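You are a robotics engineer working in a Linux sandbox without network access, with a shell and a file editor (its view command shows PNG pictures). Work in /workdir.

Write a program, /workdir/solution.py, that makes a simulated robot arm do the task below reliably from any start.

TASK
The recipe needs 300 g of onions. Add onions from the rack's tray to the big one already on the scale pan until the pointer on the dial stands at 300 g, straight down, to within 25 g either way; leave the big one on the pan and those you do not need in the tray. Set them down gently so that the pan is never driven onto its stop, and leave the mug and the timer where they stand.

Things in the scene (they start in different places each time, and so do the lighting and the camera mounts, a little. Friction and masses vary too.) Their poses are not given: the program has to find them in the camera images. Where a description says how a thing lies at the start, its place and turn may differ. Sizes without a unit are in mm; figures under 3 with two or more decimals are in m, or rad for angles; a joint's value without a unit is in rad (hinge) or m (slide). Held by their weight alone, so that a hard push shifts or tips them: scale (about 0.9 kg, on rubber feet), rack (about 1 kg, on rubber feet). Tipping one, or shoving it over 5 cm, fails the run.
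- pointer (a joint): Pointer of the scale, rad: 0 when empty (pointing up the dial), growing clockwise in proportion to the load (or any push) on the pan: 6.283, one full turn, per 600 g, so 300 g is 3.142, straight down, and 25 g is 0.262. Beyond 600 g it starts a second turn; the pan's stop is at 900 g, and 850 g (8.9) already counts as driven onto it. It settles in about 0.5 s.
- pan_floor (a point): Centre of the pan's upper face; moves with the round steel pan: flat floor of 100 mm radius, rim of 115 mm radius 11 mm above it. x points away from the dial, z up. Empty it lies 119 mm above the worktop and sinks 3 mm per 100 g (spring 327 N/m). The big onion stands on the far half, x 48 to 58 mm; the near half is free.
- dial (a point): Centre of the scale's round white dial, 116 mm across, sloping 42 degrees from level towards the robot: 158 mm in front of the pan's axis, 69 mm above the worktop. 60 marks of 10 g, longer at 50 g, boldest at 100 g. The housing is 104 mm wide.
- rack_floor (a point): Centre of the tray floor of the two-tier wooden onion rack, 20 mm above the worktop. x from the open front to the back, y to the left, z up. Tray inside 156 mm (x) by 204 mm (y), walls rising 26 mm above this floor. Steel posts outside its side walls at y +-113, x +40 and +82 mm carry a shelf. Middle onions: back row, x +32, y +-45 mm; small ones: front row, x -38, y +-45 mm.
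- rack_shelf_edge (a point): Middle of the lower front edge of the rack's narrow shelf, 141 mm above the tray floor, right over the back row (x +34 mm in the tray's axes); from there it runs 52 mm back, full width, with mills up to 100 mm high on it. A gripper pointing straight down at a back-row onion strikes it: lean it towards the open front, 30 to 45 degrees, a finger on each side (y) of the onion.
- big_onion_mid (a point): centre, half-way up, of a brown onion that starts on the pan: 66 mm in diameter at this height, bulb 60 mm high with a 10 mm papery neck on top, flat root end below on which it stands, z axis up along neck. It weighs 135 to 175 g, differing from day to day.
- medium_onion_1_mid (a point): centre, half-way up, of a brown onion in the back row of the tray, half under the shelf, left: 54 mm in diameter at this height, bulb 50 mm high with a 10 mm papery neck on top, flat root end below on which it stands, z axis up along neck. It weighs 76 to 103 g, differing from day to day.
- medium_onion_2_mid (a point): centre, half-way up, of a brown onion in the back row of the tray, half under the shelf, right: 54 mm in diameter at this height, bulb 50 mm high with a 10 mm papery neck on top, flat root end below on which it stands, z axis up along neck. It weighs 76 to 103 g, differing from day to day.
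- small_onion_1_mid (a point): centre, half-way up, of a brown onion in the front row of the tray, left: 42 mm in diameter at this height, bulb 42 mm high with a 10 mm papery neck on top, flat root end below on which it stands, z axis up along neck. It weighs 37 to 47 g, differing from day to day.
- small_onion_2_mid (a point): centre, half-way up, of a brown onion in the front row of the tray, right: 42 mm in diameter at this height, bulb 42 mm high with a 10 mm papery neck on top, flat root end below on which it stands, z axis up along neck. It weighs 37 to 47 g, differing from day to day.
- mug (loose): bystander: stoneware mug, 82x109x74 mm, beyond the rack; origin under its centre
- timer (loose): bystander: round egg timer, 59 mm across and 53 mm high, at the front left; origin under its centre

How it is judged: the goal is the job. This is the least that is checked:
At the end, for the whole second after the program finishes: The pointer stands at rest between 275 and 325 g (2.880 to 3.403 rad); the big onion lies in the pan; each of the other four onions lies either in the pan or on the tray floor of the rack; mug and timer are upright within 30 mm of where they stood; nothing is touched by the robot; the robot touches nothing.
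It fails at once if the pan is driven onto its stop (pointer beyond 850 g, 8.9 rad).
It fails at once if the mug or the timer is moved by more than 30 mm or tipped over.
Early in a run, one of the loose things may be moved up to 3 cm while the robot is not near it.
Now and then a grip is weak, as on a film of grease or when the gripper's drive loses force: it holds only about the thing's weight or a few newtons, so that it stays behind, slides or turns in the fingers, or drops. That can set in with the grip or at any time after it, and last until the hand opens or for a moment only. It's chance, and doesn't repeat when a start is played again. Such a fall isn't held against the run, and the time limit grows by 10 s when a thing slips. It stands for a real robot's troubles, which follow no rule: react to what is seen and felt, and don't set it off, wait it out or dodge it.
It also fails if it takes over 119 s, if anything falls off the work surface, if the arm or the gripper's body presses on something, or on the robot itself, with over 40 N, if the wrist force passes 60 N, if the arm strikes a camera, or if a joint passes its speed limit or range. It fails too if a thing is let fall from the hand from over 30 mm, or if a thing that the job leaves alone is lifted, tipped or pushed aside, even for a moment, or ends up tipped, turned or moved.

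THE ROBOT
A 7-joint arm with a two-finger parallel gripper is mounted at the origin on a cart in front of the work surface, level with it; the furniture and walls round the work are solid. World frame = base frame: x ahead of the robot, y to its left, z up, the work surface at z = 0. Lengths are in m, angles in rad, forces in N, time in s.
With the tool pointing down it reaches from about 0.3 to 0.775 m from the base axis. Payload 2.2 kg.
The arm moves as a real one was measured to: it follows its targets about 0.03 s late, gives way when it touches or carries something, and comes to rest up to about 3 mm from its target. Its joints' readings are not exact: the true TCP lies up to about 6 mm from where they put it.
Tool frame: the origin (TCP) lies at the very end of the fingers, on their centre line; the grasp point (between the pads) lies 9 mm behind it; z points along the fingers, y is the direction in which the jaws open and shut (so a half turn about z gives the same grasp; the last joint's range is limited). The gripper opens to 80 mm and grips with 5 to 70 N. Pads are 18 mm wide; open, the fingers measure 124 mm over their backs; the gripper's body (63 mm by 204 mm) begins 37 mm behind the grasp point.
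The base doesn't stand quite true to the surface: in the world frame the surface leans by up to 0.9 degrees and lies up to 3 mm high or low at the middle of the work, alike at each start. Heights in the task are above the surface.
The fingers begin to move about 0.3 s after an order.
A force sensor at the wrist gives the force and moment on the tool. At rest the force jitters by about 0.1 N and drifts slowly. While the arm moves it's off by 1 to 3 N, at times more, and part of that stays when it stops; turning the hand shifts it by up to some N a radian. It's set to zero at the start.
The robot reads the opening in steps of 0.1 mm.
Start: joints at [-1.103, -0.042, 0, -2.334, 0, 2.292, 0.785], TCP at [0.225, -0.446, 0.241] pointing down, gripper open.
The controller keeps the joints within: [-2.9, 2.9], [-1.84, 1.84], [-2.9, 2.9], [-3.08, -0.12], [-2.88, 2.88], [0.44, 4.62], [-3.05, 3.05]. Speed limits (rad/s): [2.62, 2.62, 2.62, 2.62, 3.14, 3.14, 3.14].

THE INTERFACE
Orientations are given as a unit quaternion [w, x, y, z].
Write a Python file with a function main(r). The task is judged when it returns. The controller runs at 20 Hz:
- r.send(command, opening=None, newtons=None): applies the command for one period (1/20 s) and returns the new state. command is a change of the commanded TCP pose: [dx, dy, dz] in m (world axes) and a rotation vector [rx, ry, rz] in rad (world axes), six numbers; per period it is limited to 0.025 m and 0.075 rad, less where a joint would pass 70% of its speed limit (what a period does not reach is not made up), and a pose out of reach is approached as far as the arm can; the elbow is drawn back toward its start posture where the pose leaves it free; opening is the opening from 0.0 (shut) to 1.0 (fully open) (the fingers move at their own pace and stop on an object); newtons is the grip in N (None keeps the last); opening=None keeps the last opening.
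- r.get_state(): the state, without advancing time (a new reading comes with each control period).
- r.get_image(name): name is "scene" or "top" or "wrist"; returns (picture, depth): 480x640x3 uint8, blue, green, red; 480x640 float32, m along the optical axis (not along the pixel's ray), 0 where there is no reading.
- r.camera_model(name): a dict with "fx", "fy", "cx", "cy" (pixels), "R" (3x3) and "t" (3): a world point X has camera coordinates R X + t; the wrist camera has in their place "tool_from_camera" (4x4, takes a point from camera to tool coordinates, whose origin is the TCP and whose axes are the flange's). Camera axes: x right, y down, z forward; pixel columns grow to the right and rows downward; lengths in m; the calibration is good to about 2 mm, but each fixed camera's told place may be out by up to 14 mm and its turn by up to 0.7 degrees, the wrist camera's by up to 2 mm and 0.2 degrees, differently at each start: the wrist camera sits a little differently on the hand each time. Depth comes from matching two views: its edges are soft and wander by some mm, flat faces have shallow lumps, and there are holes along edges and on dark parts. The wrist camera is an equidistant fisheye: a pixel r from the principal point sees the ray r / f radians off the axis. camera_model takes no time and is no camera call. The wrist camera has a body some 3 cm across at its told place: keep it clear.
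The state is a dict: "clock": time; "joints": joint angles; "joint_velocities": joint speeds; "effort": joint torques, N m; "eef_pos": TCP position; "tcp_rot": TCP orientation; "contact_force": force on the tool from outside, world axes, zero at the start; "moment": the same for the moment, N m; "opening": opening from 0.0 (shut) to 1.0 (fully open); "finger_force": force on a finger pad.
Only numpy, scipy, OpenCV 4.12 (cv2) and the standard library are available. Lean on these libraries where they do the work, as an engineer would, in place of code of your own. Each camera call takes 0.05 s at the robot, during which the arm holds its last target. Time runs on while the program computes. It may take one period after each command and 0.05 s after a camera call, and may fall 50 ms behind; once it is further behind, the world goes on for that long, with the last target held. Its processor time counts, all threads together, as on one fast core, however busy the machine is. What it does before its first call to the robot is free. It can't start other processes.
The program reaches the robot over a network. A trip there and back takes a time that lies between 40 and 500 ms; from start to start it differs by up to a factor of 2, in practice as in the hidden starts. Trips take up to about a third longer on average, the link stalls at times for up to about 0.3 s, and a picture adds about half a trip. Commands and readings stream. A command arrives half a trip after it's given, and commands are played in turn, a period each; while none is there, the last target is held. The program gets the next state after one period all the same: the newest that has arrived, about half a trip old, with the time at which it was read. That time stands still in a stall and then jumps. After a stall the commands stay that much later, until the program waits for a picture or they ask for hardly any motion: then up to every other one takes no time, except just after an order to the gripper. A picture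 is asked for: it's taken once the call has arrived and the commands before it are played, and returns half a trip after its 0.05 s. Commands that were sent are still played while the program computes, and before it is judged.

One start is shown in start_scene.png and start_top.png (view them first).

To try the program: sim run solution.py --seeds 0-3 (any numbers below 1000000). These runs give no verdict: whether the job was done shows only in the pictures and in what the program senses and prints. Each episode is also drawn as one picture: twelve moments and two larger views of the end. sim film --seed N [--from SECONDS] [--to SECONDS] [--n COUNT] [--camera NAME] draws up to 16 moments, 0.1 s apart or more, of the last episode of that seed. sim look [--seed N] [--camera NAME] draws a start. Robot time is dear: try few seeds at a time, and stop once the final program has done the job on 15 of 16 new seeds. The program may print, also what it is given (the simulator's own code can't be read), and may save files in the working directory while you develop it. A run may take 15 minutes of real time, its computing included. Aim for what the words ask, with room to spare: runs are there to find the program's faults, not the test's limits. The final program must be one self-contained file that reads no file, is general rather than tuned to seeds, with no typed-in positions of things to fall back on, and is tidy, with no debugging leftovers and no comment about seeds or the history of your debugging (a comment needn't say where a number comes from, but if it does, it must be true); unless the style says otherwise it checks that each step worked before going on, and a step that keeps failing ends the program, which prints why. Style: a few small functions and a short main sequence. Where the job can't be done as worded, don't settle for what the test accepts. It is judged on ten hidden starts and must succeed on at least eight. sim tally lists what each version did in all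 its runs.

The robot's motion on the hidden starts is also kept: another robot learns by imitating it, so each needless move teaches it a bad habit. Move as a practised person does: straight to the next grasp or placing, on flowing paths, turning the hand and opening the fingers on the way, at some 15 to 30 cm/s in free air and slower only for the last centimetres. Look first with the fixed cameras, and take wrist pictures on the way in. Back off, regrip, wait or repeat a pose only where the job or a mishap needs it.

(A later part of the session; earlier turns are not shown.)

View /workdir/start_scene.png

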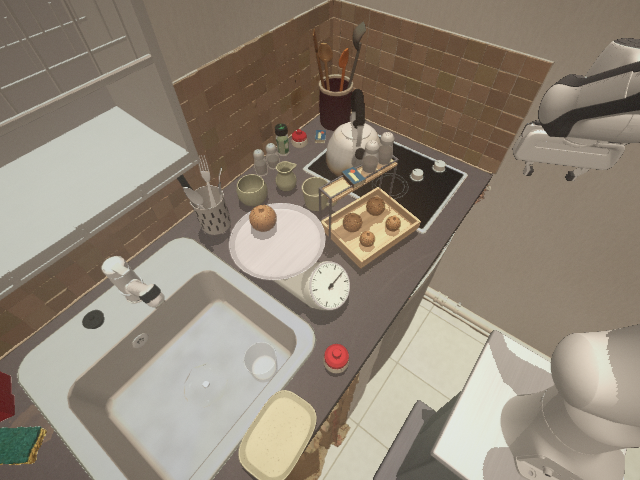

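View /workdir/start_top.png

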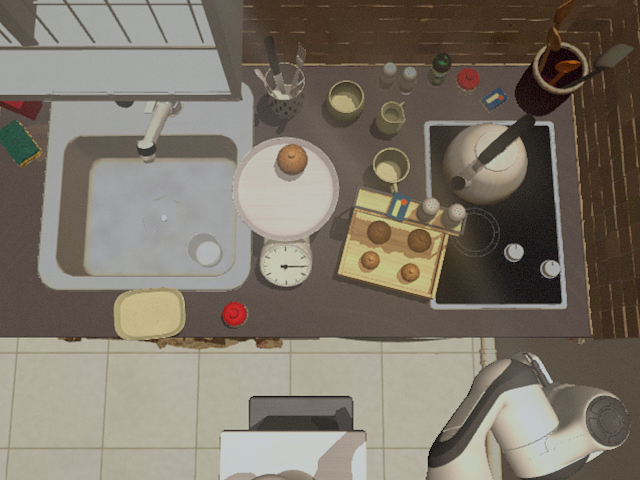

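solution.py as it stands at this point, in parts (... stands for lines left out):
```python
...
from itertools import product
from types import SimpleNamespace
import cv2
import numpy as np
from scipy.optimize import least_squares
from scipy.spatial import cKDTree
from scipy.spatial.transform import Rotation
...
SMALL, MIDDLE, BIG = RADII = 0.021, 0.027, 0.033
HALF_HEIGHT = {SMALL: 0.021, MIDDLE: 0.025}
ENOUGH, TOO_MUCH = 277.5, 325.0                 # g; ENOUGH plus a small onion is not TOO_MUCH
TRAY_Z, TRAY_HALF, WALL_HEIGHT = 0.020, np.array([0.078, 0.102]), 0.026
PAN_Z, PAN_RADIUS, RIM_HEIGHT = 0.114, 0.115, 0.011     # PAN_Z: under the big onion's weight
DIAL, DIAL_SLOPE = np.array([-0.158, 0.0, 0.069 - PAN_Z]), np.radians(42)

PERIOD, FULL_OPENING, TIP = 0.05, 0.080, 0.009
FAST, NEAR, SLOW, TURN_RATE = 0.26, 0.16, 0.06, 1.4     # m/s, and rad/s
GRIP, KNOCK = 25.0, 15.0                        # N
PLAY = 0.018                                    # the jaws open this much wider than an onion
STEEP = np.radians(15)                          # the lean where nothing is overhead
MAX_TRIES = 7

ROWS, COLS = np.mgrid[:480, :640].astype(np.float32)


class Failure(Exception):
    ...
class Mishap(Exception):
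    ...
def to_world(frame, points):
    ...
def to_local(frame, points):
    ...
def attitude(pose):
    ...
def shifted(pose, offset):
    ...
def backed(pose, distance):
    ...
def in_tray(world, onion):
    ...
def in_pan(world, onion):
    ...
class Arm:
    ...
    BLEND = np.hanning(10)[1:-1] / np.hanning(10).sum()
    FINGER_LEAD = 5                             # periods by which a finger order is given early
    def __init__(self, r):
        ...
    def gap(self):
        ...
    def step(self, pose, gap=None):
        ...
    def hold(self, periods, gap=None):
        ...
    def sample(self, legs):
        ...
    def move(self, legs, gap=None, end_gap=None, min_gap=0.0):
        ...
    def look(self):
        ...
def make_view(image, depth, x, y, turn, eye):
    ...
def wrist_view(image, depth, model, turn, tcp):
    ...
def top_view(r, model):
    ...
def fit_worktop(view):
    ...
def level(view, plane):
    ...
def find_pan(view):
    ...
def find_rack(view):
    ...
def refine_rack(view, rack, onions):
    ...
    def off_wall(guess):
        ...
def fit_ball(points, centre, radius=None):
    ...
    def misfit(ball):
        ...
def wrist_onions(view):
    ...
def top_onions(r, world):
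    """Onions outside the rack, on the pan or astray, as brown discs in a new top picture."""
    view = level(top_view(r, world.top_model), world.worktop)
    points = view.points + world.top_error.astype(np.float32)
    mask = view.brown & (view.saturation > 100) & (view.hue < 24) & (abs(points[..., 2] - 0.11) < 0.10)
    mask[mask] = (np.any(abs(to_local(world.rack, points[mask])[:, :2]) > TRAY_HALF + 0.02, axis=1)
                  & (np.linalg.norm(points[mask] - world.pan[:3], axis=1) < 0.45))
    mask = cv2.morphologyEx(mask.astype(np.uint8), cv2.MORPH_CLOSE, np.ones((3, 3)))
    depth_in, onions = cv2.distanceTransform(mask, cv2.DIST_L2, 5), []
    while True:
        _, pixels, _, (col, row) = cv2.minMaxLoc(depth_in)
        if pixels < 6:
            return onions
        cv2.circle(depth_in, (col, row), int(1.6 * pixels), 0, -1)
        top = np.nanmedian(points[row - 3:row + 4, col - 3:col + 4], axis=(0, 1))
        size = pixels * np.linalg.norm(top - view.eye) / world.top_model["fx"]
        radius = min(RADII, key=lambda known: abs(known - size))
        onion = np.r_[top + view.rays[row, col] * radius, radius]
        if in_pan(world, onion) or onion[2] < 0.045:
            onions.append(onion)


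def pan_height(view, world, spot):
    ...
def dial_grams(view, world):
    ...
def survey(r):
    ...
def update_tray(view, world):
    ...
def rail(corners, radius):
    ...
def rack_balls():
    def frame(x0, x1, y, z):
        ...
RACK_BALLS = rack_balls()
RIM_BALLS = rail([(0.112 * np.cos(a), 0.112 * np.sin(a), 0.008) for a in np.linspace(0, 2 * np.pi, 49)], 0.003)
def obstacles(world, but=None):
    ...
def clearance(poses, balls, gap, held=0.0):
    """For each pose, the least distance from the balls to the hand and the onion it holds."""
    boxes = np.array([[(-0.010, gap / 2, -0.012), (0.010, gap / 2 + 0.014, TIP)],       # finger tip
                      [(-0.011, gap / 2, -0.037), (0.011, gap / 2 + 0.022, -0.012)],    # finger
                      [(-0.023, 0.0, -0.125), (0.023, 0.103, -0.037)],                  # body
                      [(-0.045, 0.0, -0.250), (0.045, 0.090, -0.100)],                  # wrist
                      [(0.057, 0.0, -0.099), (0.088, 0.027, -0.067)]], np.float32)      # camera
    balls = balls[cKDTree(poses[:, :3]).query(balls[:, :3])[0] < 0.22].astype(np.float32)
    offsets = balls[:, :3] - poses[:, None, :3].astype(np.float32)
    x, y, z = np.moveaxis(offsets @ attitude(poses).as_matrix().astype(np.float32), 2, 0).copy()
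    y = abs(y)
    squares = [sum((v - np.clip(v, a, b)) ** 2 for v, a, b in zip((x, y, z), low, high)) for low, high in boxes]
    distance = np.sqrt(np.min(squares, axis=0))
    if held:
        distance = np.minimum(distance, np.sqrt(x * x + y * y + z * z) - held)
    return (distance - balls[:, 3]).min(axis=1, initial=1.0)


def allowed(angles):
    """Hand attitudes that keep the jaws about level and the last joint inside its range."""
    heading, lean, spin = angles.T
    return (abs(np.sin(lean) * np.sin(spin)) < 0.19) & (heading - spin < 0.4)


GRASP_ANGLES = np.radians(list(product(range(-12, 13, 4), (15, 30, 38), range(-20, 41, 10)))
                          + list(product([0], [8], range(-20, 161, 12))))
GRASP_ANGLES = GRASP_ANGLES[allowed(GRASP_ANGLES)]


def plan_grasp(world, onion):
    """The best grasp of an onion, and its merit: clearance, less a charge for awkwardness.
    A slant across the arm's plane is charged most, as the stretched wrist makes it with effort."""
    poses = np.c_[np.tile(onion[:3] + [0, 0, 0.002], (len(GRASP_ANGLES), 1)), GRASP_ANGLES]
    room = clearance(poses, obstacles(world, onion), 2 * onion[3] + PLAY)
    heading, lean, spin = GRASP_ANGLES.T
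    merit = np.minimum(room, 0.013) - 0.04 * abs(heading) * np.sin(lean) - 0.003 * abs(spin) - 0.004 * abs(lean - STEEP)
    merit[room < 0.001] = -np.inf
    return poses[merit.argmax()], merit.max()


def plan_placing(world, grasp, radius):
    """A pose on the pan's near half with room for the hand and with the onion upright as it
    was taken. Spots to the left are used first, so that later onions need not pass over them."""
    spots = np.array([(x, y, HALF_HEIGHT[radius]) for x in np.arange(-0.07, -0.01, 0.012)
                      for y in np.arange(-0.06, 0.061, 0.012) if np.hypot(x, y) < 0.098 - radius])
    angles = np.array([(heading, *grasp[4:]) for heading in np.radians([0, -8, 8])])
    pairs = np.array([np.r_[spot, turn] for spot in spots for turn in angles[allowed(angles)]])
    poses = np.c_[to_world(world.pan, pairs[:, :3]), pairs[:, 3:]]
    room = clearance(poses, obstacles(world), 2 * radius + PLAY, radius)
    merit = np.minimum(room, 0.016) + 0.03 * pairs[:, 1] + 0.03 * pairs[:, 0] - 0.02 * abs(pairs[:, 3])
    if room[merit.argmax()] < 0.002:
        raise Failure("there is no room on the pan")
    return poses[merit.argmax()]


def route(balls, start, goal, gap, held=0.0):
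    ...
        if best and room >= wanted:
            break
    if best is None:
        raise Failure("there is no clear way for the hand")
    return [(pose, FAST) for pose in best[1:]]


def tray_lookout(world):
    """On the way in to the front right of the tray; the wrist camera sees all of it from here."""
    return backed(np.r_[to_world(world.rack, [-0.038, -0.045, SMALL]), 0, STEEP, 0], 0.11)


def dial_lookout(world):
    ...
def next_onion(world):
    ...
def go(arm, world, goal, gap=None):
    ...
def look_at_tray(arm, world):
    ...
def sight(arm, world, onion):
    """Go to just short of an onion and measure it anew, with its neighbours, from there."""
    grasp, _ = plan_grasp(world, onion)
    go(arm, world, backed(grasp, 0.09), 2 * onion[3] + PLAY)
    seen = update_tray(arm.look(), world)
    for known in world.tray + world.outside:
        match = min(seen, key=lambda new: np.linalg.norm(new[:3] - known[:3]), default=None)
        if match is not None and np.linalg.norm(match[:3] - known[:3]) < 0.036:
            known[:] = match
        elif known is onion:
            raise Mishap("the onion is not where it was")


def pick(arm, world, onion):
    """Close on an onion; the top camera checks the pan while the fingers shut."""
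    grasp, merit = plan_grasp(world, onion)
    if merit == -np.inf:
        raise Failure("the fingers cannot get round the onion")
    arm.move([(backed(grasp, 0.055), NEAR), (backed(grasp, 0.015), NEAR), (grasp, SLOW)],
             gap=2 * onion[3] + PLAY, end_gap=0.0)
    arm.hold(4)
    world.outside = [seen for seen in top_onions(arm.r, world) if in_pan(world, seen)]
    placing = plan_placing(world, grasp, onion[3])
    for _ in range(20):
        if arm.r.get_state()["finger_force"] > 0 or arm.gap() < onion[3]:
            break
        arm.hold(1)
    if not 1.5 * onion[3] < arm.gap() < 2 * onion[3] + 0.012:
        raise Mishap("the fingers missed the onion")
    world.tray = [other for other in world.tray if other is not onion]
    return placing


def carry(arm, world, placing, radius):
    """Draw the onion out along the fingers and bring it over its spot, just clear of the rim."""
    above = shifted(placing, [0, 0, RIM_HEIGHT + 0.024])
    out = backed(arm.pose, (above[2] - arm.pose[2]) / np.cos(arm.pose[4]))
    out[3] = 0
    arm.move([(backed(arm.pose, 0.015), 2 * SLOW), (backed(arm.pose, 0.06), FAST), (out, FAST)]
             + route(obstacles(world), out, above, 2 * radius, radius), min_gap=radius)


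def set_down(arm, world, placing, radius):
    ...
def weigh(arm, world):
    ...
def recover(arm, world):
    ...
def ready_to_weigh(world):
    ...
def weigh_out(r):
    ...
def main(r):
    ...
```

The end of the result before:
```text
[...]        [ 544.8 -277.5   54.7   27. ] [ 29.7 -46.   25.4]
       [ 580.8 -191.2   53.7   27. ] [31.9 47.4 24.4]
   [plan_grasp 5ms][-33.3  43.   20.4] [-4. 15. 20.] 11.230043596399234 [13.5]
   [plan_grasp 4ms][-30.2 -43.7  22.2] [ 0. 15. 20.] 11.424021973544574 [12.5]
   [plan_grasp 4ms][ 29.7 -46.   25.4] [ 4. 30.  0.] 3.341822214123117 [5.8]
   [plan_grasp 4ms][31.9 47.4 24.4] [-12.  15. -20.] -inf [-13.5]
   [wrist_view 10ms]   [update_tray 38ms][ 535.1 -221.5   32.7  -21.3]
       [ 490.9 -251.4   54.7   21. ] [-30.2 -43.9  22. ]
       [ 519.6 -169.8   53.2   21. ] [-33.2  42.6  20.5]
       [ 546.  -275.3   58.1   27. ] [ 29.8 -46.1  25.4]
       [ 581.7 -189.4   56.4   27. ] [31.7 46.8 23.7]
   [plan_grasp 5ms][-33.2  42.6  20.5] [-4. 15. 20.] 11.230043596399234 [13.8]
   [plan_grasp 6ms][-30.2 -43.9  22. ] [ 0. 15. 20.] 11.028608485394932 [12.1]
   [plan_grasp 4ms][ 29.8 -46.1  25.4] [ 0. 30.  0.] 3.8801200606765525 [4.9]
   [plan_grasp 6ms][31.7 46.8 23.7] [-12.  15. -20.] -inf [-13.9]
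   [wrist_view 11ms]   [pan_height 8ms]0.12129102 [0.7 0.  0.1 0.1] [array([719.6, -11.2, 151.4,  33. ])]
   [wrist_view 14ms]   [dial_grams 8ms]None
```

```bash
cd /workdir; cat > t2.py <<'E'
import numpy as np,solution as S
from types import SimpleNamespace as NS
from itertools import product
np.set_printoptions(linewidth=200,suppress=True,precision=1)
# rack facing the base: which hand angles give most room at the right middle onion?
for ox,oy in((32,-45),(40,-45),(40,-50),(26,-40)):
  rack=np.array([.55,-oy/1e3,.02,0]);w=NS(rack=rack,pan=np.array([.7,.5,.114,0]),clutter=np.zeros((0,3)),outside=[])
  w.tray=[np.r_[S.to_world(rack,np.array(p)/1e3),r] for p,r in(((ox,oy,25),.027),((36,42,25),.027),((-36,42,21),.021))]
  o=w.tray[0];B=S.obstacles(w,o)
  for pull in(.002,.005):
   for h in(-10,0,10):
    A=np.radians(list(product([h],range(26,46,2),range(-20,41,4))))
    P=np.c_[np.tile(o[:3],(len(A),1)),A];P[:,:3]+=S.attitude(P).apply([0,0,-pull])
    c=S.clearance(P,B,.072);i=c.argmax()
    each=np.array([S.clearance(P[i:i+1],b[None],.072)[0] for b in B]);j=each.argmin()
    print(ox,oy,pull,np.degrees(A[i]),round(c[i]*1e3,1),S.to_local(rack,B[j])*1e3)
E
python3 t2.py
```

```text
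32 -45 0.002 [-10.  34. -12.] 2.5 [36. 42. 25.]
32 -45 0.002 [ 0. 34.  0.] 5.6 [  11.7 -106.    22. ]
32 -45 0.002 [10. 28. 12.] 2.4 [  40.  -113.    63.6]
32 -45 0.005 [-10.  26.  -8.] 4.3 [36. 42. 56.]
32 -45 0.005 [ 0. 34.  0.] 7.0 [  27.3 -106.    22. ]
32 -45 0.005 [10. 28. 12.] 4.0 [  11.7 -106.    22. ]
40 -45 0.002 [-10.  40. -16.] -0.2 [36. 42. 25.]
40 -45 0.002 [ 0. 40.  0.] 3.4 [-82.  -19.6  22. ]
40 -45 0.002 [10. 34. 24.] 0.7 [  19.5 -106.    22. ]
40 -45 0.005 [-10.  40. -16.] 1.1 [36. 42. 25.]
40 -45 0.005 [ 0. 36.  4.] 5.0 [  19.5 -106.    22. ]
40 -45 0.005 [10. 32. 24.] 1.8 [ 38.  -11.7 145. ]
40 -50 0.002 [-10.  40. -16.] -0.8 [36. 42. 25.]
40 -50 0.002 [ 0. 40.  0.] 1.7 [  40.  -113.    39.8]
40 -50 0.002 [10. 36. 12.] -0.8 [  40.  -113.    39.8]
40 -50 0.005 [-10.  38. -16.] 1.1 [  40.  -113.    87.5]
40 -50 0.005 [ 0. 40.  0.] 2.0 [  35.1 -106.    22. ]
40 -50 0.005 [10. 30. 16.] 0.7 [  40.  -113.    39.8]
26 -40 0.002 [-10.  36.  16.] 0.8 [36. 42. 25.]
26 -40 0.002 [ 0. 34.  4.] 4.3 [36. 42. 25.]
26 -40 0.002 [10. 28. 16.] 5.1 [36. 42. 25.]
26 -40 0.005 [-10.  36.  20.] 2.5 [ -58.6 -106.    22. ]
26 -40 0.005 [ 0. 28.  8.] 5.4 [36. 42. 25.]
26 -40 0.005 [10. 32. 12.] 5.7 [36. 42. 25.]
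```

```bash
cd /workdir; python3 - <<'E'
s=open('solution.py').read()
s=s.replace("PLAY = 0.018 ","PLAY = 0.015 ")
s=s.replace("""(0.010, gap / 2 + 0.014, TIP)],       # finger tip
                      [(-0.011, gap / 2, -0.037), (0.011, gap / 2 + 0.022, -0.012)],    # finger""","""(0.010, gap / 2 + 0.013, TIP)],       # finger tip
                      [(-0.011, gap / 2, -0.037), (0.011, gap / 2 + 0.022, -0.012)],    # finger""")
s=s.replace("""GRASP_ANGLES = np.radians(list(product(range(-12, 13, 4), (15, 30, 38), range(-20, 41, 10)))
                          + list(product([0], [8], range(-20, 161, 12))))""","""GRASP_ANGLES = np.radians([*product(range(-15, 16, 3), (30, 34, 38, 43), range(-15, 21, 5)),
                           *product((-10, 0, 10), (8, 15), range(-20, 161, 10))])""")
s=s.replace("""    poses = np.c_[np.tile(onion[:3] + [0, 0, 0.002], (len(GRASP_ANGLES), 1)), GRASP_ANGLES]
""","""    poses = np.c_[np.tile(onion[:3], (len(GRASP_ANGLES), 1)), GRASP_ANGLES]
    poses[:, :3] += attitude(poses).apply([0, 0, -0.004])
""")
s=s.replace("0.04 * abs(heading) * np.sin(lean)","0.025 * abs(heading) * np.sin(lean)")
s=s.replace("""& (np.linalg.norm(points[mask] - world.pan[:3], axis=1) < 0.45))""","""& (np.linalg.norm(points[mask], axis=1) < 0.85))""")
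s=s.replace("size = pixels * np","size = (pixels + 1.3) * np")
s=s.replace("size = (pixels + 1.3) * np.linalg.norm(top - view.eye) / world.top_model[\"fx\"]","size = (pixels + 1.3) * np.linalg.norm(top - view.eye) / world.top_model[\"fx\"]")
open('solution.py','w').write(s)
E
cat > t3.py <<'E'
import sys,numpy as np,solution as S,kin
from types import SimpleNamespace as NS
from scipy.spatial.transform import Rotation
np.set_printoptions(linewidth=220,suppress=True,precision=1)
LAY=[(634,20,2,581,-218,-22),(704,38,-5,550,-192,-28),(686,36,-5,568,-198,-31),(704,36,-1,502,-198,-30),(706,30,-2,523,-228,-12),(654,24,3,525,-205,-20),(666,-22,0,495,-239,-28),(652,36,-6,480,-220,-29),(698,42,-4,549,-208,-8),(712,32,-6,535,-233,-9),(718,30,5,525,-225,-6),(670,-2,1,481,-222,-20),(670,0,0,480,-235,-6),(640,20,0,470,-190,-32),(650,0,0,570,-235,-6)]
class Fake:
    def __init__(s):s.q=kin.Q0.copy();s.p,s.R,_=kin.fk(s.q);s.n=0;s.op=1;s.log=[];s.phase=''
    def get_state(s):return dict(eef_pos=s.p.copy(),joints=s.q,contact_force=np.zeros(3),opening=s.op,finger_force=1,tcp_rot=Rotation.from_matrix(s.R).as_quat(scalar_first=True))
    def send(s,c,op=None,n=None):
        assert np.linalg.norm(c[:3])<.025 and np.linalg.norm(c[3:])<.075,c
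        s.p=s.p+c[:3];s.R=Rotation.from_rotvec(c[3:]).as_matrix()@s.R
        q=kin.step(s.q,s.p,s.R,.8,np.array([0,0,1,0,.5,0,0]));v=(abs(q-s.q)/.05/kin.VL).max();s.q=q
        if op is not None:s.op=max(op,s.w/.08)
        s.log.append((s.phase,v,q,S.clearance(s.arm.pose[None],S.obstacles(s.world,s.but),max(s.op*.08,.0),s.held)[0]));return s.get_state()
def run(k):
    g=np.random.default_rng(k);L=np.array(LAY[k%len(LAY)],float)
    w=NS(pan=np.r_[L[:2]/1e3,.122,np.radians(L[2])],rack=np.r_[L[3:5]/1e3,.03,np.radians(L[5])])
    a=np.linspace(0,6.28,40);w.clutter=S.to_world(w.pan,S.DIAL+.06*np.c_[np.cos(a)*.74,np.sin(a),np.cos(a)*.67])
    w.tray=[np.r_[S.to_world(w.rack,np.array([x+g.uniform(-5,8),y+g.uniform(-5,5),z])/1e3),r] for x,z,r in((-38,21,.021),(32,25,.027)) for y in(-45,45)]
    w.outside=[np.r_[S.to_world(w.pan,[.053,g.uniform(-.022,.022),.03]),.033]]
    r=Fake();arm=S.Arm(r);r.arm,r.world,r.but,r.held,r.w=arm,w,None,0,0;info=[]
    arm.move([(S.tray_lookout(w),S.FAST)],gap=.057)
    for i in range(3):
        o=S.next_onion(w);gr,m=S.plan_grasp(w,o);r.but=o;r.phase=f'go{i}'
        if i:S.go(arm,w,S.backed(gr,.09),2*o[3]+S.PLAY)
        r.phase=f'pick{i}';arm.move([(S.backed(gr,.055),S.NEAR),(S.backed(gr,.015),S.NEAR),(gr,S.SLOW)],gap=2*o[3]+S.PLAY)
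        pl=S.plan_placing(w,gr,o[3]);w.tray=[x for x in w.tray if x is not o];r.held=o[3];r.op=2*o[3]/.08;r.phase=f'carry{i}'
        S.carry(arm,w,pl,o[3]);r.phase=f'put{i}';arm.move([(pl,S.SLOW)],end_gap=2*o[3]+S.PLAY);r.held=0
        w.outside.append(np.r_[pl[:3],o[3]]);r.but=w.outside[-1]
        info.append(('L' if S.to_local(w.rack,o)[1]>0 else 'R')+str(np.degrees(gr[3:]).round().astype(int))+str((S.to_local(w.pan,pl)[:2]*1e3).round().astype(int)))
        if i:r.phase=f'dial{i}';S.go(arm,w,S.dial_lookout(w))
    ph=list(dict.fromkeys(l[0] for l in r.log));Q=np.array([l[2] for l in r.log])
    print(k,L[5],*info,f'T={len(r.log)*.05:.1f} q7={Q[:,6].min():.2f} q3={abs(Q[:,2]).max():.2f}')
    print('    ',*[f"{p}:{max(l[1] for l in r.log if l[0]==p):.2f}/{1e3*min(l[3] for l in r.log if l[0]==p):.0f}" for p in ph])
for k in range(int(sys.argv[1]),int(sys.argv[2])):
    try:run(k)
    except S.Failure as e:print(k,'FAIL',e)
E
OPENBLAS_NUM_THREADS=1 python3 t3.py 0 30
```

```text
0 -22.0 R[ 0 15 20][-22  48] R[ 0 34  5][-34 -36] L[ 6 43  0][-70  24] T=20.6 q7=-3.17 q3=1.78
     :0.37/59 pick0:0.32/11 carry0:0.29/13 put0:0.05/17 go1:0.19/8 pick1:0.19/6 carry1:0.32/7 put1:0.06/13 dial1:0.55/13 go2:3.96/38 pick2:0.18/7 carry2:0.41/4 put2:0.07/5 dial2:10.59/5
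1 FAIL there is no room on the pan
2 FAIL there is no room on the pan
3 -30.0 R[  0  15 -10][-22  36] R[-3 30  0][-70   0] L[ 0 15  0][-22 -60] T=21.6 q7=-2.55 q3=0.21
     :0.37/29 pick0:0.22/11 carry0:0.36/14 put0:0.04/21 go1:0.36/8 pick1:0.22/8 carry1:0.37/8 put1:0.05/12 dial1:0.56/17 go2:0.17/42 pick2:0.21/14 carry2:0.33/9 put2:0.04/4 dial2:0.31/4
4 -12.0 L[ 0 15  0][-22  36] R[12 34  0][-70   0] R[ 0 15  0][-22 -60] T=22.5 q7=-3.04 q3=0.67
     :0.38/46 pick0:0.18/14 carry0:0.32/15 put0:0.04/24 go1:0.65/8 pick1:0.19/7 carry1:0.58/9 put1:0.06/12 dial1:0.64/17 go2:0.17/41 pick2:0.19/15 carry2:0.32/4 put2:0.04/4 dial2:0.31/4
5 -20.0 R[10 15  0][-22  36] R[ 3 30  0][-70   0] L[ 0 15 20][-34 -48] T=20.5 q7=-2.58 q3=0.24
     :0.37/45 pick0:0.23/12 carry0:0.33/13 put0:0.04/25 go1:0.36/8 pick1:0.21/7 carry1:0.35/10 put1:0.06/12 dial1:0.59/13 go2:0.15/53 pick2:0.20/15 carry2:0.33/8 put2:0.05/5 dial2:0.45/6
6 -28.0 R[  0  15 -20][-22  36] R[ 0 38  0][-70   0] L[-10   8  20][-22 -36] T=20.9 q7=-2.71 q3=0.25
     :0.38/32 pick0:0.24/12 carry0:0.34/12 put0:0.04/17 go1:0.31/8 pick1:0.20/5 carry1:0.36/5 put1:0.06/12 dial1:0.76/13 go2:0.26/36 pick2:0.18/13 carry2:0.29/6 put2:0.04/6 dial2:0.41/6
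7 FAIL there is no room on the pan
8 FAIL there is no room on the pan
9 -9.0 R[ 0 15 10][-22  36] R[15 34  5][-70   0] L[ 0 15 10][-22 -48] T=22.1 q7=-3.01 q3=0.68
     :0.38/45 pick0:0.19/11 carry0:0.32/11 put0:0.04/26 go1:0.59/8 pick1:0.18/8 carry1:0.49/8 put1:0.05/12 dial1:0.63/17 go2:0.15/51 pick2:0.19/12 carry2:0.32/9 put2:0.04/7 dial2:0.31/8
10 -6.0 L[ 0 15  0][-22  36] R[15 30  0][-70   0] R[ 0 15  0][-22 -48] T=22.9 q7=-3.39 q3=0.56
     :0.38/41 pick0:0.18/13 carry0:0.33/19 put0:0.04/25 go1:0.49/8 pick1:0.20/6 carry1:0.90/6 put1:0.05/12 dial1:0.55/12 go2:0.21/36 pick2:0.19/12 carry2:0.36/10 put2:0.04/5 dial2:0.34/6
11 -20.0 R[ 10  15 -10][-22  36] L[-6 30 -5][-70   0] L[ 0 15  0][-22 -36] T=20.9 q7=-2.93 q3=0.59
     :0.38/34 pick0:0.50/13 carry0:0.36/14 put0:0.04/23 go1:0.85/8 pick1:0.21/6 carry1:2.98/7 put1:0.11/12 dial1:0.56/16 go2:0.16/46 pick2:0.22/15 carry2:0.36/3 put2:0.04/3 dial2:0.30/3
12 -6.0 L[ 0 15  0][-22  36] L[  9  34 -10][-70   0] R[  0  15 -10][-22 -48] T=21.8 q7=-4.86 q3=0.61
     :0.38/33 pick0:0.20/13 carry0:0.37/15 put0:0.04/23 go1:1.91/8 pick1:0.20/7 carry1:1.34/7 put1:0.14/12 dial1:1.60/13 go2:0.25/24 pick2:0.29/16 carry2:0.41/7 put2:0.04/3 dial2:0.32/3
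13 -32.0 R[ 0 15  0][-22  36] R[ 0 30  5][-70   0] L[ 0 15 30][-22 -24] T=20.9 q7=-2.47 q3=0.21
     :0.37/17 pick0:0.24/13 carry0:0.38/13 put0:0.05/23 go1:0.51/8 pick1:0.23/6 carry1:0.58/8 put1:0.06/12 dial1:0.59/13 go2:0.24/56 pick2:0.22/13 carry2:0.37/10 put2:0.05/6 dial2:0.49/7
14 FAIL there is no room on the pan
15 FAIL there is no room on the pan
16 FAIL there is no room on the pan
17 FAIL there is no room on the pan
18 -30.0 R[ 0 15  0][-22  36] R[-6 34  5][-70   0] L[ 0 15  0][-22 -60] T=21.6 q7=-2.43 q3=0.40
     :0.37/29 pick0:0.22/13 carry0:0.35/13 put0:0.04/25 go1:0.35/8 pick1:0.21/6 carry1:0.38/6 put1:0.06/12 dial1:0.64/14 go2:0.18/45 pick2:0.21/16 carry2:0.34/9 put2:0.04/4 dial2:0.31/4
19 -12.0 L[ 0 15  0][-22  36] R[12 30  0][-70   0] R[ 0 15  0][-22 -60] T=22.4 q7=-3.08 q3=0.54
     :0.38/46 pick0:0.18/14 carry0:0.33/15 put0:0.04/25 go1:0.51/8 pick1:0.20/9 carry1:0.82/9 put1:0.05/12 dial1:0.56/17 go2:0.15/44 pick2:0.19/16 carry2:0.32/4 put2:0.04/4 dial2:0.31/4
20 -20.0 R[ 10  15 -10][-22  36] R[ 3 34  0][-70   0] L[ 0  8 20][-34 -36] T=20.7 q7=-2.72 q3=0.26
     :0.37/45 pick0:0.39/12 carry0:0.33/13 put0:0.04/23 go1:0.43/8 pick1:0.20/5 carry1:0.36/5 put1:0.06/12 dial1:0.80/13 go2:0.14/49 pick2:0.18/14 carry2:0.29/9 put2:0.04/3 dial2:0.42/6
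21 -28.0 R[10  8  0][-22  36] R[12 34 15][-70   0] L[ 0 15 30][-22 -24] T=21.1 q7=-3.14 q3=1.27
     :0.38/32 pick0:0.22/13 carry0:0.29/13 put0:0.04/23 go1:1.17/7 pick1:0.21/6 carry1:1.41/7 put1:0.16/10 dial1:1.34/10 go2:0.38/44 pick2:0.29/12 carry2:0.40/7 put2:0.05/4 dial2:0.49/4
22 -29.0 R[  0  15 -20][-34  36] R[ 0 30  5][-22 -48] L[ 0 15  0][-70 -24] T=21.5 q7=-2.73 q3=0.25
     :0.38/25 pick0:0.28/11 carry0:0.36/14 put0:0.05/17 go1:0.40/8 pick1:0.22/8 carry1:0.53/8 put1:0.06/10 dial1:0.36/10 go2:0.13/65 pick2:0.22/13 carry2:0.36/14 put2:0.05/5 dial2:0.26/7
23 FAIL there is no room on the pan
24 FAIL there is no room on the pan
25 -6.0 L[0 8 0][-22  36] R[ 9 34 -5][-70   0] R[ 0 15  0][-22 -48] T=22.9 q7=-3.11 q3=0.63
     :0.38/41 pick0:0.17/13 carry0:0.35/15 put0:0.04/26 go1:0.81/7 pick1:0.19/6 carry1:1.18/7 put1:0.12/12 dial1:0.81/15 go2:0.13/23 pick2:0.19/10 carry2:0.36/9 put2:0.04/5 dial2:0.35/6
26 -20.0 R[ 0  8 10][-22  36] L[ 0 34 -5][-70   0] L[0 8 0][-22 -48] T=21.2 q7=-2.57 q3=0.22
     :0.38/34 pick0:0.22/12 carry0:0.30/13 put0:0.04/27 go1:0.40/7 pick1:0.22/7 carry1:0.49/7 put1:0.06/12 dial1:0.65/16 go2:0.12/45 pick2:0.19/12 carry2:0.35/5 put2:0.04/6 dial2:0.39/6
27 -6.0 L[0 8 0][-22  36] L[12 30 -5][-70   0] R[ 0 15  0][-22 -48] T=22.0 q7=-4.65 q3=0.52
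     :0.38/33 pick0:0.18/13 carry0:0.32/15 put0:0.04/25 go1:1.45/7 pick1:0.25/8 carry1:2.13/11 put1:0.14/12 dial1:0.67/17 go2:0.14/24 pick2:0.20/13 carry2:0.33/6 put2:0.04/5 dial2:0.31/6
28 -32.0 R[ 0 15  0][-22  36] R[-3 30  0][-70   0] L[ 0 15 30][-22 -24] T=20.9 q7=-2.54 q3=0.56
     :0.37/17 pick0:0.24/14 carry0:0.38/13 put0:0.05/25 go1:0.85/8 pick1:0.23/7 carry1:0.68/7 put1:0.06/12 dial1:0.60/15 go2:0.25/56 pick2:0.22/13 carry2:0.36/10 put2:0.05/6 dial2:0.51/7
29 FAIL there is no room on the pan
```

```bash
cd /workdir; python3 - <<'E'
s=open('solution.py').read()
s=s.replace("""np.arange(-0.07, -0.01, 0.012)
                      for y in np.arange(-0.06, 0.061, 0.012)""","""np.arange(-0.072, -0.005, 0.01)
                      for y in np.arange(-0.07, 0.071, 0.01)""")
s=s.replace("np.minimum(room, 0.016) + 0.03 * pairs[:, 1] + 0.03 * pairs[:, 0]","np.minimum(room, 0.014) + 0.15 * pairs[:, 0] + 0.03 * pairs[:, 1]")
s=s.replace("""def tray_lookout(world):""","""def eased(pose, distance):
    \"\"\"Drawn back from a grasp, with the slant brought into the arm's plane.\"\"\"
    return backed(pose, distance) * [1, 1, 1, EASE, 1, 1]


EASE, CARRY_LEAN, HOVER = 0.0, 1.0, 0.08

def tray_lookout(world):""")
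s=s.replace("go(arm, world, backed(grasp, 0.09),","go(arm, world, eased(grasp, HOVER),")
s=s.replace("[(backed(grasp, 0.055), NEAR), (backed(grasp, 0.015), NEAR), (grasp, SLOW)]","[(backed(grasp, 0.04), NEAR), (backed(grasp, 0.015), NEAR), (grasp, SLOW)]")
s=s.replace("""    out[3] = 0
    arm.move([(backed(arm.pose, 0.015), 2 * SLOW), (backed(arm.pose, 0.06), FAST), (out, FAST)]""","""    out[3:5] = 0, min(out[4], CARRY_LEAN)
    arm.move([(backed(arm.pose, 0.02), 2 * SLOW), (eased(arm.pose, 0.08), NEAR), (out, FAST)]""")
s=s.replace("0.004 * abs(lean - STEEP)","0.008 * abs(lean - STEEP)")
open('solution.py','w').write(s)
s=open('kin.py').read()
s+='''
def step2(q,p,R,k=.8,mask=np.array([0,0,1,0,.3,0,0]),lam=1e-3):
    q1=q.copy()
    for it in range(3):
        P,RR,J=fk(q1);e=np.r_[p-P,Rotation.from_matrix(R@RR.T).as_rotvec()]
        Ji=J.T@np.linalg.inv(J@J.T+lam**2*np.eye(6))
        dq=Ji@e
        if it==0:
            g=k*mask*(Q0-q1);g[6]+=20*max(0,-2.85-q1[6])
            dq+=(np.eye(7)-Ji@J)@(.05*g)
        q1=q1+dq
    return q1
'''
open('kin.py','w').write(s)
s=open('t3.py').read()
s=s.replace("kin.step(s.q,s.p,s.R,.8,np.array([0,0,1,0,.5,0,0]))","kin.step2(s.q,s.p,s.R)")
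s=s.replace("S.backed(gr,.09)","S.eased(gr,S.HOVER)").replace("S.backed(gr,.055)","S.backed(gr,.04)")
s=s.replace("L=np.array(LAY[k%len(LAY)],float)\n","""L=np.array(LAY[k%len(LAY)],float)
    while k>=12:
        L=g.uniform([630,-25,-8,470,-242,-33],[720,42,6,582,-188,-5])
        if np.linalg.norm(S.to_world(np.r_[L[3:5]/1e3,0,np.radians(L[5])],S.RACK_BALLS[:,:3])[:,:2]-L[:2]/1e3,axis=1).min()>.128:break
""")
s=s[:s.index("    print(k,L[5]")]+'''    a=f"{k} {L.round()} "+' '.join(info)+f' T={len(r.log)*.05:.1f} q7={Q[:,6].min():.2f} q3={abs(Q[:,2]).max():.2f}\\n     '+' '.join(f"{p}:{max(l[1] for l in r.log if l[0]==p):.2f}/{1e3*min(l[3] for l in r.log if l[0]==p):.0f}" for p in ph)
    return max(l[1] for l in r.log),min(l[3] for l in r.log),a
def safe(k):
    try:return run(k)
    except S.Failure as e:return 0,-1,f'{k} FAIL {e}'
if __name__=='__main__':
    import multiprocessing as mp
    exec(sys.argv[2])
    o=mp.Pool(4).map(safe,range(int(sys.argv[1])))
    v=np.array([x[0] for x in o]);c=np.array([x[1] for x in o])
    print(sys.argv[2],'v>.7',(v>.7).sum(),'v>1',(v>1).sum(),'fail',(c==-1).sum(),'c<3',(c<.003).sum(),'c<5',(c<.005).sum())
    if len(sys.argv)>3:
        for x in o:
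            if x[0]>.7 or x[1]<.004 or sys.argv[3]=='all':print(x[2])
'''
open('t3.py','w').write(s)
E
export OPENBLAS_NUM_THREADS=1; for v in "S.EASE=1" "S.EASE=0.5" "S.EASE=0" "S.EASE=1;S.CARRY_LEAN=.35" "S.EASE=.5;S.CARRY_LEAN=.35"; do python3 t3.py 60 "$v"; done;  python3 t3.py 60 "S.CARRY_LEAN=.35" v
```

```text
S.EASE=1 v>.7 25 v>1 19 fail 17 c<3 21 c<5 32
S.EASE=0.5 v>.7 19 v>1 18 fail 17 c<3 21 c<5 32
S.EASE=0 v>.7 10 v>1 7 fail 17 c<3 21 c<5 33
S.EASE=1;S.CARRY_LEAN=.35 v>.7 21 v>1 12 fail 16 c<3 20 c<5 32
S.EASE=.5;S.CARRY_LEAN=.35 v>.7 14 v>1 9 fail 16 c<3 20 c<5 32
S.CARRY_LEAN=.35 v>.7 4 v>1 1 fail 16 c<3 21 c<5 33
0 [ 634.   20.    2.  581. -218.  -22.] R[ 0 15 20][-12  50] R[ 0 34  5][-22 -40] L[ 6 43  0][-62  30] T=21.2 q7=-2.38 q3=0.24
     :0.37/59 pick0:0.26/11 carry0:0.24/13 put0:0.05/17 go1:0.19/8 pick1:0.19/6 carry1:0.49/7 put1:0.06/17 dial1:0.49/17 go2:0.59/25 pick2:0.20/7 carry2:1.02/4 put2:0.07/10 dial2:0.81/10
1 FAIL there is no room on the pan
2 FAIL there is no room on the pan
4 [ 706.   30.   -2.  523. -228.  -12.] L[ 0 15  0][-12  50] R[12 34  0][-12 -40] R[ 0 15  0][-62  20] T=23.1 q7=-2.44 q3=0.24
     :0.38/46 pick0:0.16/14 carry0:0.28/15 put0:0.04/15 go1:0.35/8 pick1:0.38/7 carry1:0.52/4 put1:0.05/16 dial1:0.40/16 go2:0.12/41 pick2:0.19/15 carry2:0.26/21 put2:0.04/13 dial2:0.27/13
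6 [ 666.  -22.    0.  495. -239.  -28.] R[  0  15 -20][-22  40] L[-3 34  0][-62 -10] L[-10   8  20][-12 -30] T=20.9 q7=-2.87 q3=0.49
     :0.38/32 pick0:0.21/12 carry0:0.28/12 put0:0.04/17 go1:0.35/8 pick1:0.21/7 carry1:0.54/8 put1:0.06/10 dial1:0.80/10 go2:0.16/49 pick2:0.23/13 carry2:0.27/11 put2:0.04/4 dial2:0.42/4
8 FAIL there is no room on the pan
9 [ 712.   32.   -6.  535. -233.   -9.] R[ 0 15 10][-12  50] R[15 34  5][-22 -40] L[ 0 15 10][-72  10] T=22.6 q7=-2.36 q3=0.26
     :0.38/45 pick0:0.19/11 carry0:0.33/11 put0:0.04/15 go1:0.36/7 pick1:0.49/8 carry1:0.51/1 put1:0.05/17 dial1:0.45/17 go2:0.14/49 pick2:0.20/12 carry2:0.29/15 put2:0.04/13 dial2:0.26/13
10 [ 718.   30.    5.  525. -225.   -6.] L[ 0 15  0][-12  50] R[15 30  0][-22 -40] R[ 0 15  0][-72  10] T=23.1 q7=-2.57 q3=0.31
     :0.38/41 pick0:0.16/13 carry0:0.32/19 put0:0.04/15 go1:0.35/3 pick1:0.52/4 carry1:0.42/4 put1:0.05/14 dial1:0.33/13 go2:0.20/33 pick2:0.19/12 carry2:0.28/15 put2:0.04/14 dial2:0.25/15
14 FAIL there is no room on the pan
16 FAIL there is no room on the pan
18 [ 666.   23.   -4.  479. -190.  -17.] L[ 0 15  0][-12  50] R[ 3 30  0][-62  10] R[ 0 15  0][-12 -30] T=22.8 q7=-2.47 q3=0.18
     :0.37/35 pick0:0.19/12 carry0:0.31/12 put0:0.04/14 go1:0.40/8 pick1:0.22/9 carry1:0.47/9 put1:0.06/16 dial1:0.53/17 go2:0.15/37 pick2:0.22/15 carry2:0.33/6 put2:0.04/3 dial2:0.32/3
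20 [ 655.    6.   -6.  529. -220.  -31.] R[ 0 15  0][-12  50] R[-3 30  5][-22 -30] L[  0  15 -10][-72 -10] T=20.9 q7=-2.56 q3=0.22
     :0.37/37 pick0:0.20/14 carry0:0.27/14 put0:0.04/16 go1:0.21/8 pick1:0.20/6 carry1:0.43/6 put1:0.05/11 dial1:0.37/11 go2:0.15/38 pick2:0.19/13 carry2:0.25/13 put2:0.05/3 dial2:0.28/5
21 FAIL there is no clear way for the hand
24 FAIL there is no room on the pan
26 [ 687.  -14.   -0.  490. -215.  -23.] R[ 0 15 20][-12  50] R[ 3 34  0][-62  10] L[ 0 15  0][-12 -30] T=22.0 q7=-2.48 q3=0.24
     :0.38/33 pick0:0.28/13 carry0:0.29/15 put0:0.04/17 go1:0.36/8 pick1:0.21/7 carry1:1.00/8 put1:0.06/16 dial1:0.64/16 go2:0.18/41 pick2:0.22/14 carry2:0.34/7 put2:0.04/6 dial2:0.34/6
27 [ 707.   36.   -4.  510. -201.  -25.] R[  0  15 -20][-22  40] R[ 0 30  0][-12 -50] L[ 0 15 10][-72  10] T=22.1 q7=-2.71 q3=0.27
     :0.37/36 pick0:0.21/14 carry0:0.31/13 put0:0.04/14 go1:0.35/8 pick1:0.21/8 carry1:0.45/3 put1:0.05/11 dial1:0.29/11 go2:0.17/47 pick2:0.20/12 carry2:0.30/16 put2:0.05/15 dial2:0.26/15
29 [ 635.    9.   -1.  500. -235.  -32.] R[  0  15 -10][-12  30] R[-3 34  5][-62 -10] L[ 0 15  0][-12 -50] T=21.4 q7=-2.53 q3=0.24
     :0.38/29 pick0:0.21/12 carry0:0.28/12 put0:0.05/13 go1:0.25/8 pick1:0.21/7 carry1:0.54/9 put1:0.07/13 dial1:0.77/14 go2:0.15/52 pick2:0.21/14 carry2:0.27/13 put2:0.05/6 dial2:0.30/6
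31 FAIL there is no room on the pan
33 FAIL there is no room on the pan
35 [ 660.    6.    5.  576. -237.  -33.] R[ 0 15  0][-12  50] R[-9 34  0][-22 -40] L[12 30  0][-72  10] T=21.0 q7=-2.48 q3=0.25
     :0.37/49 pick0:0.18/14 carry0:0.24/16 put0:0.04/15 go1:0.19/8 pick1:0.30/6 carry1:0.49/6 put1:0.06/13 dial1:0.48/13 go2:0.29/32 pick2:0.41/7 carry2:0.42/4 put2:0.06/14 dial2:0.57/14
37 FAIL there is no room on the pan
39 FAIL there is no room on the pan
42 [ 700.    4.    4.  548. -237.   -6.] L[0 8 0][-12  50] R[15 30  0][-62  10] R[ 0 15  0][-12 -30] T=22.7 q7=-2.62 q3=0.31
     :0.38/43 pick0:0.14/12 carry0:0.30/15 put0:0.04/15 go1:0.37/6 pick1:0.51/6 carry1:0.40/7 put1:0.05/14 dial1:0.52/14 go2:0.12/36 pick2:0.18/16 carry2:0.34/3 put2:0.04/3 dial2:0.33/3
43 FAIL there is no clear way for the hand
44 FAIL there is no clear way for the hand
45 FAIL there is no room on the pan
46 [ 687.   27.   -1.  554. -194.  -19.] R[ 0 15  0][-12  50] R[ 0 30  0][-62  10] L[ 0 15 20][-12 -20] T=21.6 q7=-2.39 q3=0.24
     :0.37/53 pick0:0.19/9 carry0:0.25/9 put0:0.04/16 go1:0.29/8 pick1:0.20/5 carry1:0.42/8 put1:0.05/16 dial1:0.52/19 go2:0.15/48 pick2:0.19/11 carry2:0.33/1 put2:0.04/2 dial2:0.34/2
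51 FAIL there is no room on the pan
53 [ 631.   23.   -3.  575. -236.  -14.] R[10 15  0][-12  50] R[ 9 30  0][-22 -40] L[ 10  15 -10][-62  30] T=21.5 q7=-2.79 q3=0.25
     :0.37/56 pick0:0.19/11 carry0:0.23/12 put0:0.04/16 go1:0.16/8 pick1:0.30/7 carry1:0.39/9 put1:0.06/18 dial1:0.38/18 go2:0.19/33 pick2:0.26/9 carry2:0.24/7 put2:0.05/4 dial2:0.28/4
57 [ 692.    6.    4.  508. -221.  -29.] R[ 0 15  0][-12  50] R[-3 30  0][-12 -40] L[ 0 15  0][-62  20] T=21.8 q7=-2.40 q3=0.21
     :0.37/34 pick0:0.21/12 carry0:0.28/12 put0:0.04/15 go1:0.31/8 pick1:0.21/9 carry1:0.45/4 put1:0.05/9 dial1:0.30/9 go2:0.15/50 pick2:0.20/13 carry2:0.30/13 put2:0.05/16 dial2:0.26/17
58 FAIL there is no room on the pan
```

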